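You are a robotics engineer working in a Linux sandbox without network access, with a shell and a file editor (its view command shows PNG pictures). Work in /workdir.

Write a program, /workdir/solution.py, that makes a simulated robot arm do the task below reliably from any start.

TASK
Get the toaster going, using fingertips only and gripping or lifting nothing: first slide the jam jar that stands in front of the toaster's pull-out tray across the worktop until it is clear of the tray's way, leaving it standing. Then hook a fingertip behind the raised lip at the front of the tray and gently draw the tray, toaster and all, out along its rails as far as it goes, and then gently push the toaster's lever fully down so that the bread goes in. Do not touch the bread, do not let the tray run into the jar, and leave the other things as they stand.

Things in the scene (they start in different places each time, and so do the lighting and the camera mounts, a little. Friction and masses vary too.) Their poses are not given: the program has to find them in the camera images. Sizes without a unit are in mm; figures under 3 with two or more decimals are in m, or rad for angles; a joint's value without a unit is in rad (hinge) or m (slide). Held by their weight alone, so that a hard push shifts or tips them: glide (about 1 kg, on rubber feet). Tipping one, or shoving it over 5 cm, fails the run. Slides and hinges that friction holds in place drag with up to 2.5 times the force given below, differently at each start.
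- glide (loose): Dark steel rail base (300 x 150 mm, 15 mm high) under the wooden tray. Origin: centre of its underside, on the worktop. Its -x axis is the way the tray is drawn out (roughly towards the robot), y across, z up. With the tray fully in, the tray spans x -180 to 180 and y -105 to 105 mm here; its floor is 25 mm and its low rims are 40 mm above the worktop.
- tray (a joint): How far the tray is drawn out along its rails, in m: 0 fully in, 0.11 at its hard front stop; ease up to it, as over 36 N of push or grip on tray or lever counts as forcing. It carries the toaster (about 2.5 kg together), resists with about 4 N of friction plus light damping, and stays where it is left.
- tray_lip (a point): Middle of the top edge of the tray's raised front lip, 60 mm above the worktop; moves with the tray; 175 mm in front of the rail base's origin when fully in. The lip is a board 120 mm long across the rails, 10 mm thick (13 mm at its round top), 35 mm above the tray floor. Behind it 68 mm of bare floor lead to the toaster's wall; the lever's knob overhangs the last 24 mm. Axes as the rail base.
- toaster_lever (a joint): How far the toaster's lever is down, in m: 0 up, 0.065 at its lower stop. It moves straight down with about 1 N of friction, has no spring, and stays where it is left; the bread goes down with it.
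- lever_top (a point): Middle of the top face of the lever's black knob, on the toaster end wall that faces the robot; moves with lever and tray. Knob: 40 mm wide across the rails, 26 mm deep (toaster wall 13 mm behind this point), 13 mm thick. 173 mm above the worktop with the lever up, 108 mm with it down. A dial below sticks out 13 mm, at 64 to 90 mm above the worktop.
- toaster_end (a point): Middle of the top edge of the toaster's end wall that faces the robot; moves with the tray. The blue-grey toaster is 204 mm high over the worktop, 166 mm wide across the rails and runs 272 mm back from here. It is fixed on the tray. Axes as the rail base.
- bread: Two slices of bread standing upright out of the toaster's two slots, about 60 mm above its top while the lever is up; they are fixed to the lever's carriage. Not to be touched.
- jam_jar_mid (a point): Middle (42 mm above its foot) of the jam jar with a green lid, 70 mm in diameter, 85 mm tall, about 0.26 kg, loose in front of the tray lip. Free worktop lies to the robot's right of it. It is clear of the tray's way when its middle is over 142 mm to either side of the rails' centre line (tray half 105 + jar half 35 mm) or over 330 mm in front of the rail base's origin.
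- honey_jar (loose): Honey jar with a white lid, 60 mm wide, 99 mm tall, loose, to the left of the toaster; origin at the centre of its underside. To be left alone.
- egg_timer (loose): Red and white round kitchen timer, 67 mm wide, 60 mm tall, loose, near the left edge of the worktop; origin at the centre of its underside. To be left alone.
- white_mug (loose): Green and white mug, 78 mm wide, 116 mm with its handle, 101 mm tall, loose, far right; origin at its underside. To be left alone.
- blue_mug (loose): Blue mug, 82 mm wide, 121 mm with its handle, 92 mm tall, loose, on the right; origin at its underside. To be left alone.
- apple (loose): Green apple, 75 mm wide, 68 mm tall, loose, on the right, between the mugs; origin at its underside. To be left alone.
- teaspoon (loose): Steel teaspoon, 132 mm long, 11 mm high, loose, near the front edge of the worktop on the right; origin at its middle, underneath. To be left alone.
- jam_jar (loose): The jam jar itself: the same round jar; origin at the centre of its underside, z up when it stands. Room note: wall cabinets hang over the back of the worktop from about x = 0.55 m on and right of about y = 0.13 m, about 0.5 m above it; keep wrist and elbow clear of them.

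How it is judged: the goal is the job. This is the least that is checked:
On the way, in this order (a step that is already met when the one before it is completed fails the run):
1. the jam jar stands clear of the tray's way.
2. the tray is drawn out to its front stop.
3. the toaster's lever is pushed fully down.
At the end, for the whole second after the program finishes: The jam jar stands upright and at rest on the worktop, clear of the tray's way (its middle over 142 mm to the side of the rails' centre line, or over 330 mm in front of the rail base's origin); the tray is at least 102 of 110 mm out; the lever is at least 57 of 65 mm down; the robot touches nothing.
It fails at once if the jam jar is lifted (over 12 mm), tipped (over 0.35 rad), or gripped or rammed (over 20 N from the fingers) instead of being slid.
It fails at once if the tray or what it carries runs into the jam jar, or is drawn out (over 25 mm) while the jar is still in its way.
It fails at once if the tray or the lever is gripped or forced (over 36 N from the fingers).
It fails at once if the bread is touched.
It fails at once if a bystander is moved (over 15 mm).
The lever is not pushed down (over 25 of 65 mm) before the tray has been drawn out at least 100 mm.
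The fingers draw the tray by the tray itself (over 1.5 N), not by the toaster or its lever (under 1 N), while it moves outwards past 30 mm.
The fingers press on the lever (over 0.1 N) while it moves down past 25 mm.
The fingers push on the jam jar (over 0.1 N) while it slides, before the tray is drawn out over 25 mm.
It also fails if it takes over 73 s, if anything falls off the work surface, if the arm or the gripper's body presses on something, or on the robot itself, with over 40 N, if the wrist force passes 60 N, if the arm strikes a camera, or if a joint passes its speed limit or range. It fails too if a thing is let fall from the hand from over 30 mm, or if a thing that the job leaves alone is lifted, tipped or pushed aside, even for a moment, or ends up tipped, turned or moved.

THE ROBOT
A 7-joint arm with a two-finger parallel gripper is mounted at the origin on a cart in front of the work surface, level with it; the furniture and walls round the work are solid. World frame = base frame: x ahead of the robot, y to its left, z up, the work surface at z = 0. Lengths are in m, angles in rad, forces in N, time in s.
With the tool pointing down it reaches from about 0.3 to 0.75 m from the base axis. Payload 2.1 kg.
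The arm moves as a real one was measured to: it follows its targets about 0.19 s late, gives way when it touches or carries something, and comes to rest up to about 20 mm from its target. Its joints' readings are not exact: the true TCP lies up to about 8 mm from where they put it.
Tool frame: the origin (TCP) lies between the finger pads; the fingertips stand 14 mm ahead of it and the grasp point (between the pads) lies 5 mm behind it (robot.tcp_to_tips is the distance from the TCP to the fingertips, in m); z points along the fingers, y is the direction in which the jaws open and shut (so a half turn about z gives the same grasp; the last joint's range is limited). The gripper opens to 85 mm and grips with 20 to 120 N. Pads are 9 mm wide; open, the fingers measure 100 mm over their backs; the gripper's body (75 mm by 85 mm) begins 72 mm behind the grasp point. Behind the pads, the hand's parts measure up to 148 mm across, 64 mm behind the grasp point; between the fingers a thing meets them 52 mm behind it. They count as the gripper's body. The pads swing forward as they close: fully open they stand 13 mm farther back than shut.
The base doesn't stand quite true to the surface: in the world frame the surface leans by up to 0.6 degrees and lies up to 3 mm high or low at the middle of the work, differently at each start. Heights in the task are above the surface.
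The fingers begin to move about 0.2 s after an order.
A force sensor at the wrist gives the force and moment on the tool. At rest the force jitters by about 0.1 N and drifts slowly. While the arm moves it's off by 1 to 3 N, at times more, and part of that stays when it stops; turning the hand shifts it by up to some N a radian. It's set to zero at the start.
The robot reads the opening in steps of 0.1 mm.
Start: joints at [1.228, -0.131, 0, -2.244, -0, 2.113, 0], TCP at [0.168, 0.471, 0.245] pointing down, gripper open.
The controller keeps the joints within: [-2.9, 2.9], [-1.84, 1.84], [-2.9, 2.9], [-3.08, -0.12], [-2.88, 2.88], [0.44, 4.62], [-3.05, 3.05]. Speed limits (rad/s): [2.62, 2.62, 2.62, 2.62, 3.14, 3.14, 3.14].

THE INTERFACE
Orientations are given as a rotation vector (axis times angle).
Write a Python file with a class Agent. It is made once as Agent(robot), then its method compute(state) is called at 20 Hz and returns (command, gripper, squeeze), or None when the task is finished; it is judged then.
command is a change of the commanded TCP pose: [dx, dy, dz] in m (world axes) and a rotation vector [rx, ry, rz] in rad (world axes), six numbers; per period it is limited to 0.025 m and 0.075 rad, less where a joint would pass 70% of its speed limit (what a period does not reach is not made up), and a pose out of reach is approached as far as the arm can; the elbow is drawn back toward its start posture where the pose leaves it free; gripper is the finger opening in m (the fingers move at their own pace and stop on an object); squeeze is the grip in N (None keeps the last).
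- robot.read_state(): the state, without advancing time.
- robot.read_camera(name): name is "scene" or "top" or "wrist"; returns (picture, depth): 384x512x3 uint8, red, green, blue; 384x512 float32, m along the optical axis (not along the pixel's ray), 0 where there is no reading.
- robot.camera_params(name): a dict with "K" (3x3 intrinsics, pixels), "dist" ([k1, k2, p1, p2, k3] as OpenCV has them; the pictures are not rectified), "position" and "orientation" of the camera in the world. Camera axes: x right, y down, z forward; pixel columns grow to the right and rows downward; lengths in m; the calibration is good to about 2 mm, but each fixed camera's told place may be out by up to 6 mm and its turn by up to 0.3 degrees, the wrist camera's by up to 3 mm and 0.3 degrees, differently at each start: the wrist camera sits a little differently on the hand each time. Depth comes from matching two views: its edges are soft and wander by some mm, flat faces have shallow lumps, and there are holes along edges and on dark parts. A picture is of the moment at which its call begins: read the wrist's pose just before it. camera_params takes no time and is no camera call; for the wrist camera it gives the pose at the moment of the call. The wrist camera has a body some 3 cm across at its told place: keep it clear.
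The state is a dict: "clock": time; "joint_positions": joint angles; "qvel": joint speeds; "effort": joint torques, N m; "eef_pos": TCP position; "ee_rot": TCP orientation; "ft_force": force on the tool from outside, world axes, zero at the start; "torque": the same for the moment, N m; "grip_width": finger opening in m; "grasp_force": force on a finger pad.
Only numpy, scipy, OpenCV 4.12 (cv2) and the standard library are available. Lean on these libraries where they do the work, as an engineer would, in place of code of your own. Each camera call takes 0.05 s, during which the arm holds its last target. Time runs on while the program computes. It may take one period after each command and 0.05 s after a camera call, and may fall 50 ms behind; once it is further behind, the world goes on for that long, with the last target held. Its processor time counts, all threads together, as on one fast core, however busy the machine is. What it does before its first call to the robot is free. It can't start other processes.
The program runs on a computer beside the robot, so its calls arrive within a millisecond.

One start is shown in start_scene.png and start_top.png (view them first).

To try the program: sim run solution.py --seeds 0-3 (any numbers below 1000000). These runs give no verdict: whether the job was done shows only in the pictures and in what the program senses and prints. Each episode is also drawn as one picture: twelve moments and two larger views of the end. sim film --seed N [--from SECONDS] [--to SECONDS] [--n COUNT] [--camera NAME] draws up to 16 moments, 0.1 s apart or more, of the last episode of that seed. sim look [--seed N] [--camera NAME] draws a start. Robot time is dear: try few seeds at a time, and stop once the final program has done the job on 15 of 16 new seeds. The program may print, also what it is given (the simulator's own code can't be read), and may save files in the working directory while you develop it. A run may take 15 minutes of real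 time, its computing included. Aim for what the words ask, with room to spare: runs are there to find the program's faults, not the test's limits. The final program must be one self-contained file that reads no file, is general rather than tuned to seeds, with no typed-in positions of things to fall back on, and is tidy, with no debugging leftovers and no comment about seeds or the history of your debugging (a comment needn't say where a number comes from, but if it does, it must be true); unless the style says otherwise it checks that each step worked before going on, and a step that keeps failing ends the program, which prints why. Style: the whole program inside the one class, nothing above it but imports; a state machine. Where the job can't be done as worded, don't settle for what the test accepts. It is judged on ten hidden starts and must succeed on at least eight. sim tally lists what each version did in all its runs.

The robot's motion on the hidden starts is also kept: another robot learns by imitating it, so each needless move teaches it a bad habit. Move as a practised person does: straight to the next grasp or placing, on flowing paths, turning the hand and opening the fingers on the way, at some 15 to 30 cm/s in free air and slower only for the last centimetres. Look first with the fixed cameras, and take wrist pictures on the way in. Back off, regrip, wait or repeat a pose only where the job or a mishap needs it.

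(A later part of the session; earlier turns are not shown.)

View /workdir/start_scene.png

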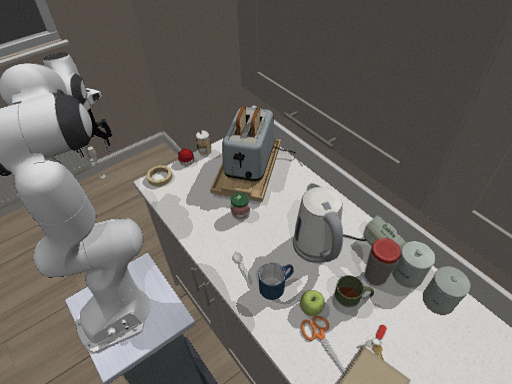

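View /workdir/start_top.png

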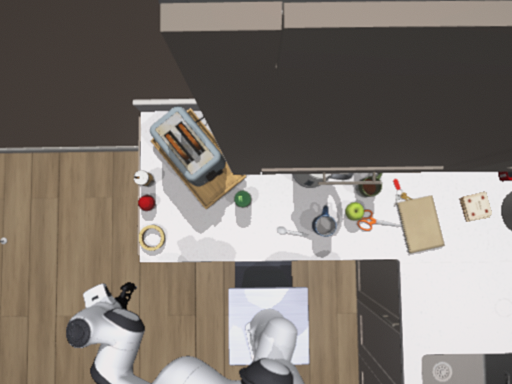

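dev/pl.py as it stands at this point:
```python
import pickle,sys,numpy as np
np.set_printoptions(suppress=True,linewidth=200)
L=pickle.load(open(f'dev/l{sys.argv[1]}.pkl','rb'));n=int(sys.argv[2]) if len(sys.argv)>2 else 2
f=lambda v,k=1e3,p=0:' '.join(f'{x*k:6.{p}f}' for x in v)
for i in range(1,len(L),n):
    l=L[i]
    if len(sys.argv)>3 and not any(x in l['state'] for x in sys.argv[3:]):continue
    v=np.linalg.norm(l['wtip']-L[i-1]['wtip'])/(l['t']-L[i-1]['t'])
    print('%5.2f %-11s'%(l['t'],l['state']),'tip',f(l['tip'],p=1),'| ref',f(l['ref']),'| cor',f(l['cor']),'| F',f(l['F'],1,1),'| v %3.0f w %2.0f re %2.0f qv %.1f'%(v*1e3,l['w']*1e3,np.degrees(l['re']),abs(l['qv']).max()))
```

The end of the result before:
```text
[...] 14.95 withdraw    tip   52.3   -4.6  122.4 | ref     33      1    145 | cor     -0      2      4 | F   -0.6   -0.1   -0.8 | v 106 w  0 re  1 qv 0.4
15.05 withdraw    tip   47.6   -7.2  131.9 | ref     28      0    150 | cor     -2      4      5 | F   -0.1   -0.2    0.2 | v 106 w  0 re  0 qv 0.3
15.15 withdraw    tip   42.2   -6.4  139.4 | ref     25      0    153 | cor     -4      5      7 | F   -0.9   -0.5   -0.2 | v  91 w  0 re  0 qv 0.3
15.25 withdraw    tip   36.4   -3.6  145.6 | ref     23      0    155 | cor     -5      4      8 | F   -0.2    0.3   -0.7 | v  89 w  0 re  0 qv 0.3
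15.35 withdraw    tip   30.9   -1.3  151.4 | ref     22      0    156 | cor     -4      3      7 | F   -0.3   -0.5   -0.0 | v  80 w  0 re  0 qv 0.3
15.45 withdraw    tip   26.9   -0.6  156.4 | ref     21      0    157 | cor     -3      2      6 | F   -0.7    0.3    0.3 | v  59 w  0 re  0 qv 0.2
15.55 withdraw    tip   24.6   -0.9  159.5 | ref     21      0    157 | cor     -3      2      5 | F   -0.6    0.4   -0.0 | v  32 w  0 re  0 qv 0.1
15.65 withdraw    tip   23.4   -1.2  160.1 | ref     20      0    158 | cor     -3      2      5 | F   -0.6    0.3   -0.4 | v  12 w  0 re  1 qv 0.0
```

View /workdir/pics/film_12_1.png

```bash
cd /workdir; python3 dev/pl.py 2 3 pull press; sim film --seed 1 --from 3 --to 14.6 --n 16 --camera wrist
```

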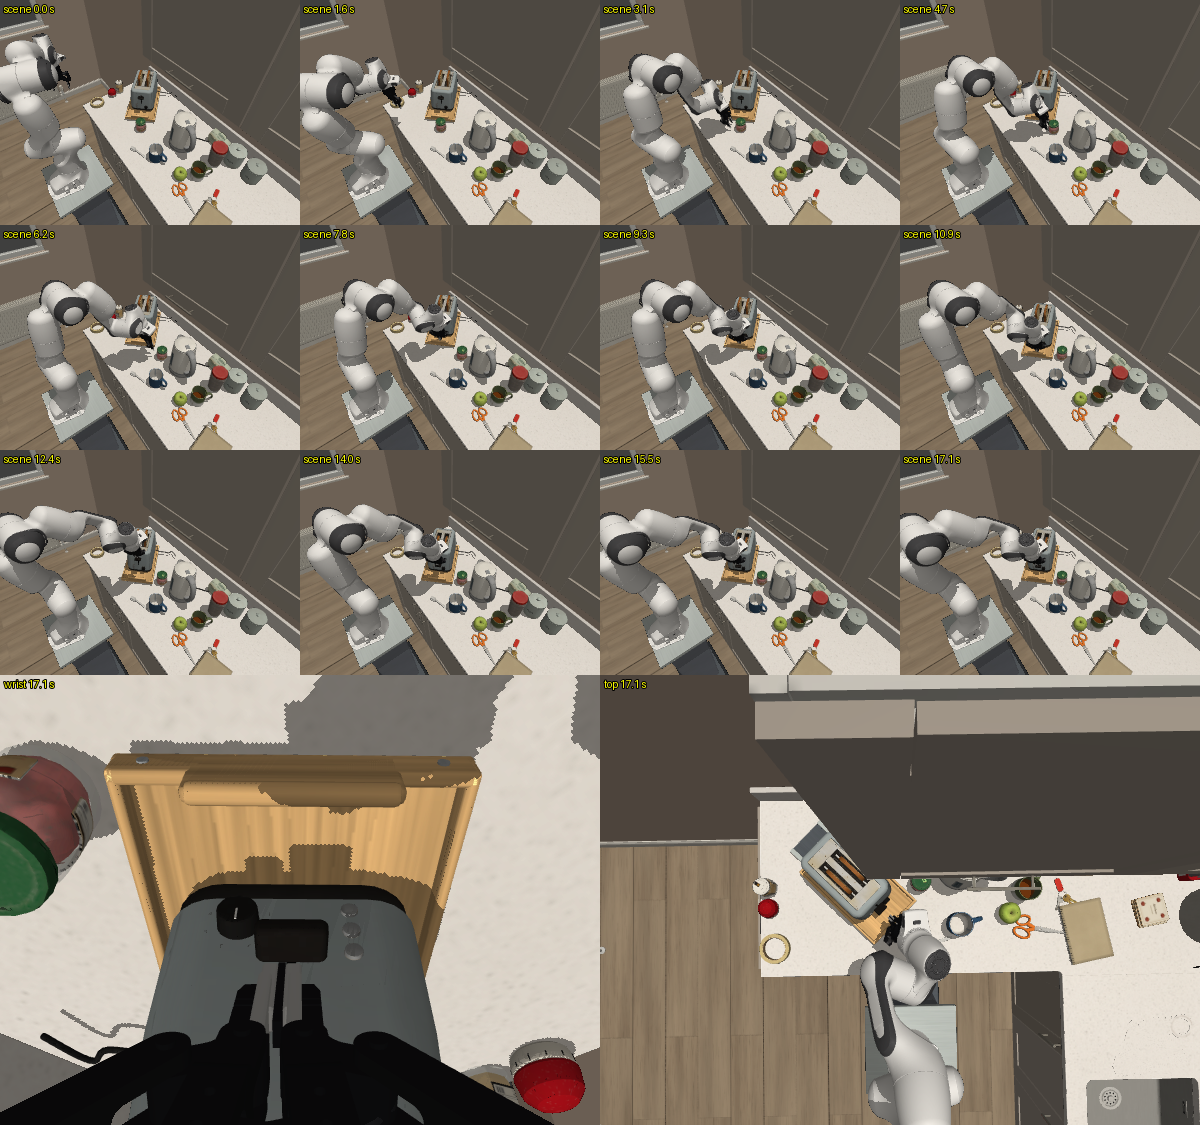

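```text
 7.75 pull_tray   tip   25.1    2.1   40.4 | ref     24      0     39 | cor     -5     -2      5 | F   -0.1   -0.2   -0.7 | v  23 w  0 re  1 qv 0.0
 7.90 pull_tray   tip   25.3    2.5   40.4 | ref     18      0     39 | cor     -2     -3      5 | F   -0.6   -0.1    0.1 | v   7 w  0 re  0 qv 0.3
 8.05 pull_tray   tip   21.5   -0.0   38.7 | ref     12      0     39 | cor     -2     -2      5 | F    0.1    0.0    0.5 | v  44 w  0 re  0 qv 0.1
 8.20 pull_tray   tip   18.7   -0.7   37.5 | ref      6      0     39 | cor     -2     -2      4 | F    2.3   -1.3   -0.7 | v  12 w -0 re  0 qv 0.1
 8.35 pull_tray   tip   18.4   -0.7   38.3 | ref     -0      0     39 | cor     -2     -3      0 | F    7.0   -0.9   -4.0 | v   2 w  0 re  1 qv 0.1
 8.50 pull_tray   tip   17.7   -0.7   38.1 | ref     -6      0     39 | cor     -2     -3     -0 | F    7.3   -0.7   -1.2 | v   8 w  0 re  1 qv 0.1
 8.65 pull_tray   tip   16.1   -0.7   38.2 | ref    -12      0     39 | cor     -2     -3     -0 | F    8.0   -0.8   -1.2 | v  16 w  0 re  1 qv 0.1
 8.80 pull_tray   tip   11.9   -0.6   38.1 | ref    -24      0     39 | cor     -2     -3     -1 | F    8.9   -1.0   -1.0 | v  33 w  0 re  1 qv 0.1
 8.95 pull_tray   tip    4.0   -0.6   38.1 | ref    -36      0     39 | cor     -2     -3      0 | F    7.8    0.2   -1.0 | v  60 w  0 re  1 qv 0.2
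 9.10 pull_tray   tip   -5.9   -0.5   38.2 | ref    -48      0     39 | cor     -2     -3     -0 | F    8.4   -0.6   -1.4 | v  70 w  0 re  1 qv 0.2
 9.25 pull_tray   tip  -17.5   -0.4   38.3 | ref    -60      0     39 | cor     -2     -3     -1 | F    9.1   -0.5   -1.8 | v  80 w  0 re  1 qv 0.4
 9.40 pull_tray   tip  -29.6   -0.3   38.3 | ref    -72      0     39 | cor     -3     -3     -0 | F    8.5   -0.4   -0.8 | v  82 w  0 re  1 qv 0.4
 9.55 pull_tray   tip  -42.0   -0.2   38.4 | ref    -84      0     39 | cor     -3     -3     -1 | F    8.7   -1.2   -2.0 | v  83 w  0 re  0 qv 0.5
 9.70 pull_tray   tip  -54.6   -0.2   38.5 | ref    -95      0     39 | cor     -3     -3     -0 | F    8.6   -1.8   -1.4 | v  84 w  0 re  0 qv 0.6
 9.85 pull_tray   tip  -66.9   -0.4   38.6 | ref   -103      0     39 | cor     -1     -2      1 | F    8.0    1.0   -1.6 | v  81 w  0 re  0 qv 0.5
10.00 pull_tray   tip  -77.1   -0.5   38.7 | ref   -107      0     39 | cor     -3     -1      1 | F    7.3    1.4   -1.1 | v  61 w  0 re  0 qv 0.2
10.15 pull_tray   tip  -84.6   -0.4   38.7 | ref   -110      0     39 | cor     -3     -1      1 | F    7.4    1.0   -2.3 | v  45 w  0 re  0 qv 0.3
10.30 pull_tray   tip  -89.1   -0.6   38.9 | ref   -113      0     39 | cor     -3     -1     -1 | F    9.5   -0.3   -5.0 | v  19 w  0 re  0 qv 0.2
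10.45 pull_tray   tip  -90.8   -0.9   38.8 | ref   -116      0     39 | cor     -3     -1     -2 | F   10.4   -0.1   -3.2 | v   9 w  0 re  0 qv 0.2
10.60 pull_tray   tip  -91.9   -1.0   38.8 | ref   -119      0     39 | cor     -2     -0     -1 | F   10.3    0.1   -3.2 | v   7 w  0 re  0 qv 0.2
12.60 press_lever tip   53.6    0.2  190.3 | ref     60      0    183 | cor      3     -2      4 | F   -1.0   -0.4   -0.6 | v  69 w  0 re  1 qv 0.2
12.75 press_lever tip   54.3    0.6  181.9 | ref     60      0    178 | cor      5     -3     -2 | F    0.6   -0.5   -0.0 | v  50 w  0 re  1 qv 0.1
12.90 press_lever tip   56.8   -0.1  178.8 | ref     60      0    172 | cor      5     -3     -2 | F   -0.4    0.2    0.0 | v  30 w  0 re  0 qv 0.2
13.05 press_lever tip   58.7   -0.1  174.6 | ref     60      0    165 | cor      2     -2     -6 | F   -0.9   -0.0    1.3 | v  32 w -0 re  0 qv 0.2
13.20 press_lever tip   59.6   -0.1  169.9 | ref     60      0    156 | cor      2     -2     -2 | F   -1.5   -0.7    1.4 | v  35 w -0 re  0 qv 0.2
13.35 press_lever tip   59.6   -0.1  163.2 | ref     60      0    147 | cor      3     -3     -2 | F   -0.9   -0.6    0.7 | v  45 w -0 re  1 qv 0.2
13.50 press_lever tip   59.6   -0.1  155.5 | ref     60      0    138 | cor      4     -3     -1 | F   -1.4   -0.7    1.5 | v  54 w -0 re  0 qv 0.2
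13.65 press_lever tip   59.5   -0.2  146.7 | ref     60      0    129 | cor      5     -3     -1 | F   -0.5   -1.0    1.7 | v  60 w -0 re  0 qv 0.2
13.80 press_lever tip   59.3   -0.1  137.7 | ref     60      0    120 | cor      7     -4      0 | F   -0.2   -1.2    1.3 | v  59 w  0 re  0 qv 0.3
13.95 press_lever tip   59.3   -0.1  129.2 | ref     60      0    112 | cor      8     -4      2 | F   -0.3   -0.9    1.5 | v  56 w  0 re  0 qv 0.4
14.10 press_lever tip   59.3   -0.2  120.9 | ref     60      0    107 | cor      7     -4      2 | F   -0.1   -1.5    1.2 | v  53 w  0 re  0 qv 0.3
14.25 press_lever tip   59.2   -0.2  114.3 | ref     60      0    105 | cor      6     -3      0 | F   -0.4   -1.0    1.0 | v  40 w  0 re  0 qv 0.3
14.40 press_lever tip   59.2   -0.1  110.2 | ref     60      0    103 | cor      7     -3      1 | F   -0.6   -1.7    1.0 | v  22 w  0 re  0 qv 0.3
picture: /workdir/pics/part_0_1.png
```

View /workdir/pics/part_0_1.png

```bash
cd /workdir; python3 dev/pl.py 2 1 pull press withdraw | awk '($1>10.1&&$1<10.9)||($1>14.3&&$1<14.9)'; python3 -c "
import pickle,numpy as np
np.set_printoptions(suppress=True,precision=2)
for k in (1,2):
  L=pickle.load(open(f'dev/l{k}.pkl','rb'))
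  for l in L[::20]:print(round(l['t'],1),l['state'],l['q'])
"
```

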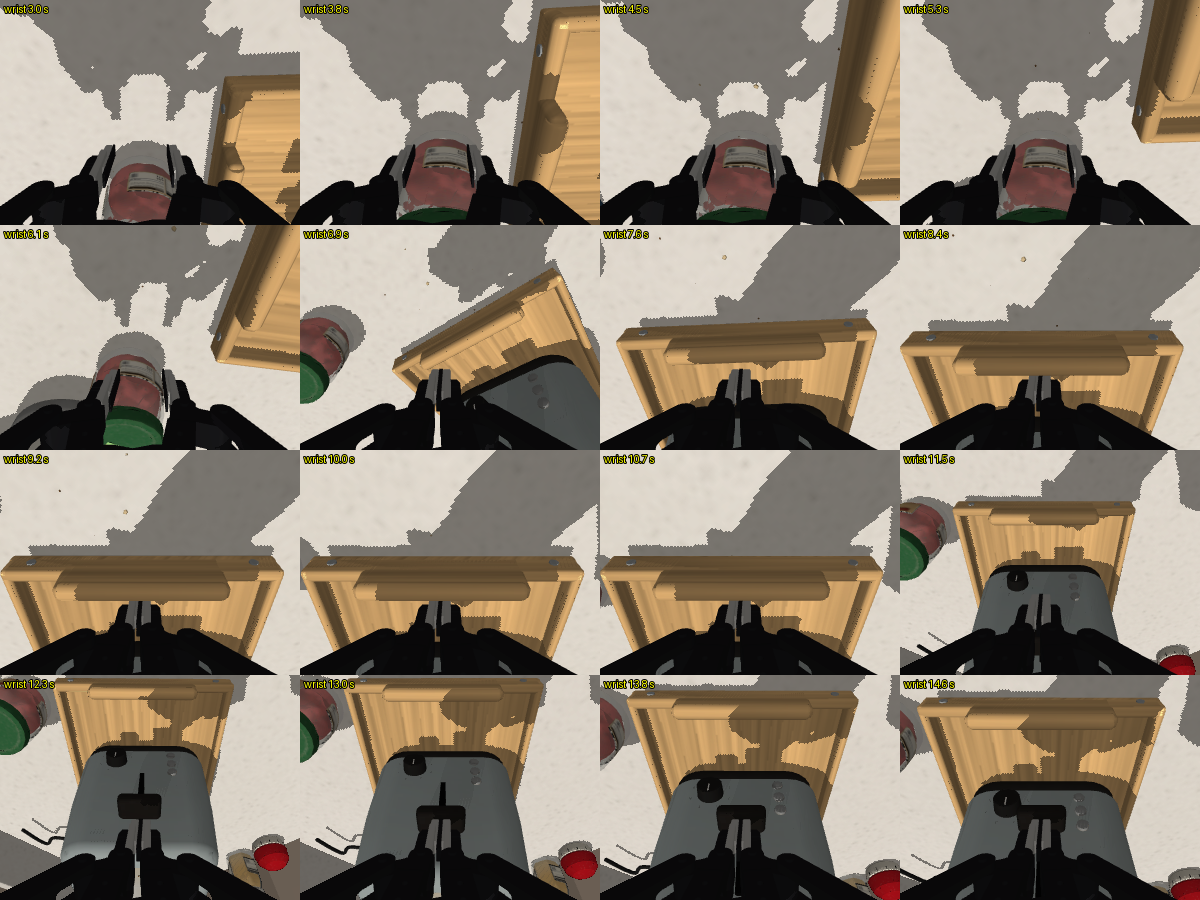

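```text
10.15 pull_tray   tip  -84.6   -0.4   38.7 | ref   -110      0     39 | cor     -3     -1      1 | F    7.4    1.0   -2.3 | v  45 w  0 re  0 qv 0.3
10.20 pull_tray   tip  -86.6   -0.4   38.7 | ref   -111      0     39 | cor     -3     -1      1 | F    6.8    0.8   -1.8 | v  40 w  0 re  0 qv 0.3
10.25 pull_tray   tip  -88.1   -0.5   38.8 | ref   -112      0     39 | cor     -3     -1     -0 | F    8.8   -0.4   -4.3 | v  30 w  0 re  0 qv 0.3
10.30 pull_tray   tip  -89.1   -0.6   38.9 | ref   -113      0     39 | cor     -3     -1     -1 | F    9.5   -0.3   -5.0 | v  19 w  0 re  0 qv 0.2
10.35 pull_tray   tip  -89.8   -0.8   38.8 | ref   -114      0     39 | cor     -3     -1     -1 | F    9.7    0.2   -4.3 | v  15 w  0 re  0 qv 0.2
10.40 pull_tray   tip  -90.3   -0.9   38.8 | ref   -115      0     39 | cor     -3     -1     -2 | F   10.3    0.1   -3.6 | v  10 w  0 re  0 qv 0.2
10.45 pull_tray   tip  -90.8   -0.9   38.8 | ref   -116      0     39 | cor     -3     -1     -2 | F   10.4   -0.1   -3.2 | v   9 w  0 re  0 qv 0.2
10.50 pull_tray   tip  -91.2   -0.9   38.8 | ref   -117      0     39 | cor     -2     -0     -1 | F   10.2    0.0   -3.4 | v   8 w  0 re  0 qv 0.2
10.55 pull_tray   tip  -91.6   -0.9   38.8 | ref   -118      0     39 | cor     -2     -0     -2 | F   10.5    0.0   -3.3 | v   8 w  0 re  0 qv 0.2
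10.60 pull_tray   tip  -91.9   -1.0   38.8 | ref   -119      0     39 | cor     -2     -0     -1 | F   10.3    0.1   -3.2 | v   7 w  0 re  0 qv 0.2
14.35 press_lever tip   59.2   -0.1  111.3 | ref     60      0    104 | cor      7     -3      0 | F   -0.4   -1.4    1.0 | v  26 w  0 re  0 qv 0.3
14.40 press_lever tip   59.2   -0.1  110.2 | ref     60      0    103 | cor      7     -3      1 | F   -0.6   -1.7    1.0 | v  22 w  0 re  0 qv 0.3
14.45 press_lever tip   59.4   -0.3  109.6 | ref     60      0    103 | cor      1     -1      1 | F   -6.2    0.2    8.8 | v  13 w -0 re  0 qv 0.2
14.50 withdraw    tip   59.3   -0.3  109.5 | ref     59     -0    110 | cor      0      0     -1 | F   -5.9    0.0    8.5 | v   2 w -0 re  0 qv 0.2
14.55 withdraw    tip   59.3   -0.3  109.5 | ref     58     -0    112 | cor     -2      2      5 | F   -5.0    0.1    8.0 | v   1 w -0 re  0 qv 0.2
14.60 withdraw    tip   59.2   -0.3  109.6 | ref     57     -0    114 | cor     -3      3      9 | F   -4.4    0.1    7.8 | v   1 w -0 re  0 qv 0.0
14.65 withdraw    tip   59.4   -0.4  109.9 | ref     55     -0    118 | cor     -4      3      9 | F   -3.4    0.4    3.4 | v   9 w -0 re  0 qv 0.3
14.70 withdraw    tip   59.7   -0.6  110.4 | ref     52     -0    122 | cor     -4      3      9 | F   -0.4   -0.1   -0.0 | v  12 w -0 re  0 qv 0.7
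14.75 withdraw    tip   59.9   -0.5  111.2 | ref     49     -0    127 | cor     -5      3      8 | F    0.3   -0.0   -0.3 | v  17 w  0 re  0 qv 0.9
14.80 withdraw    tip   59.7   -0.6  112.9 | ref     44     -0    132 | cor     -4      3      8 | F   -0.2    0.3   -0.5 | v  34 w  0 re  1 qv 0.8
14.85 withdraw    tip   59.0   -1.1  115.5 | ref     40     -0    137 | cor     -2      3      5 | F    0.4    0.0   -1.0 | v  54 w  0 re  1 qv 0.7
0.1 reach_jar [ 1.23 -0.13  0.   -2.24  0.    2.11 -0.  ]
1.1 reach_jar [ 1.05 -0.28 -0.03 -2.53 -0.14  2.29  0.4 ]
2.1 reach_jar [ 0.54 -0.19 -0.03 -2.74 -0.53  2.62  1.29]
3.2 push_jar [ 0.38  0.15 -0.1  -2.58 -0.84  2.74  1.89]
4.2 push_jar [ 0.3   0.21 -0.15 -2.5  -0.82  2.79  1.76]
5.2 push_jar [ 0.18  0.32 -0.18 -2.35 -0.71  2.82  1.51]
6.3 reach_lip [ 0.11  0.11 -0.09 -2.49 -0.5   2.87  0.93]
7.3 reach_lip [ 0.15  0.13  0.09 -2.5   0.34  2.9  -0.68]
8.3 pull_tray [ 0.04  0.26  0.2  -2.42  0.48  2.91 -1.01]
9.3 pull_tray [-0.02  0.2   0.23 -2.5   0.58  2.93 -1.14]
10.3 pull_tray [-0.07  0.08  0.22 -2.65  0.76  2.91 -1.37]
11.4 reach_lever [-0.05 -0.21  0.12 -2.68  0.58  2.66 -1.21]
12.4 reach_lever [ 0.05 -0.3   0.05 -2.64  0.58  2.62 -1.15]
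13.4 press_lever [ 0.15 -0.19 -0.03 -2.64  0.69  2.73 -1.26]
14.4 press_lever [ 0.21 -0.07 -0.05 -2.63  0.88  2.81 -1.43]
15.4 withdraw [ 0.15 -0.25 -0.08 -2.7   0.66  2.7  -1.29]
0.1 reach_jar [ 1.23 -0.13  0.   -2.24 -0.    2.11  0.  ]
1.1 reach_jar [ 1.05 -0.22 -0.02 -2.49 -0.16  2.3   0.53]
2.2 reach_jar [ 0.66  0.01 -0.07 -2.55 -0.54  2.53  1.69]
3.2 push_jar [ 0.59  0.2  -0.16 -2.49 -0.67  2.64  2.08]
4.2 push_jar [ 0.48  0.24 -0.22 -2.45 -0.69  2.7   1.93]
5.2 reach_lip [ 0.36  0.29 -0.25 -2.4  -0.68  2.74  1.79]
6.3 reach_lip [ 0.35 -0.05 -0.16 -2.59 -0.53  2.79  1.05]
7.3 reach_lip [ 0.18  0.2   0.15 -2.49  0.24  2.99 -0.46]
8.3 pull_tray [ 0.09  0.25  0.25 -2.49  0.31  3.06 -0.59]
9.3 pull_tray [-0.04  0.18  0.38 -2.61  0.48  3.09 -0.76]
10.3 pull_tray [-0.05  0.06  0.42 -2.74  0.87  3.07 -1.1 ]
11.3 reach_lever [ 0.02 -0.15  0.28 -2.77  0.65  2.89 -0.92]
12.4 reach_lever [ 0.1  -0.43  0.18 -2.77  0.55  2.73 -0.8 ]
13.4 press_lever [ 0.26 -0.28  0.05 -2.76  0.59  2.89 -0.82]
14.4 press_lever [ 0.47 -0.12 -0.11 -2.74  0.87  3.02 -1.08]
15.4 withdraw [ 0.33 -0.35 -0.05 -2.85  0.56  2.89 -0.84]
```

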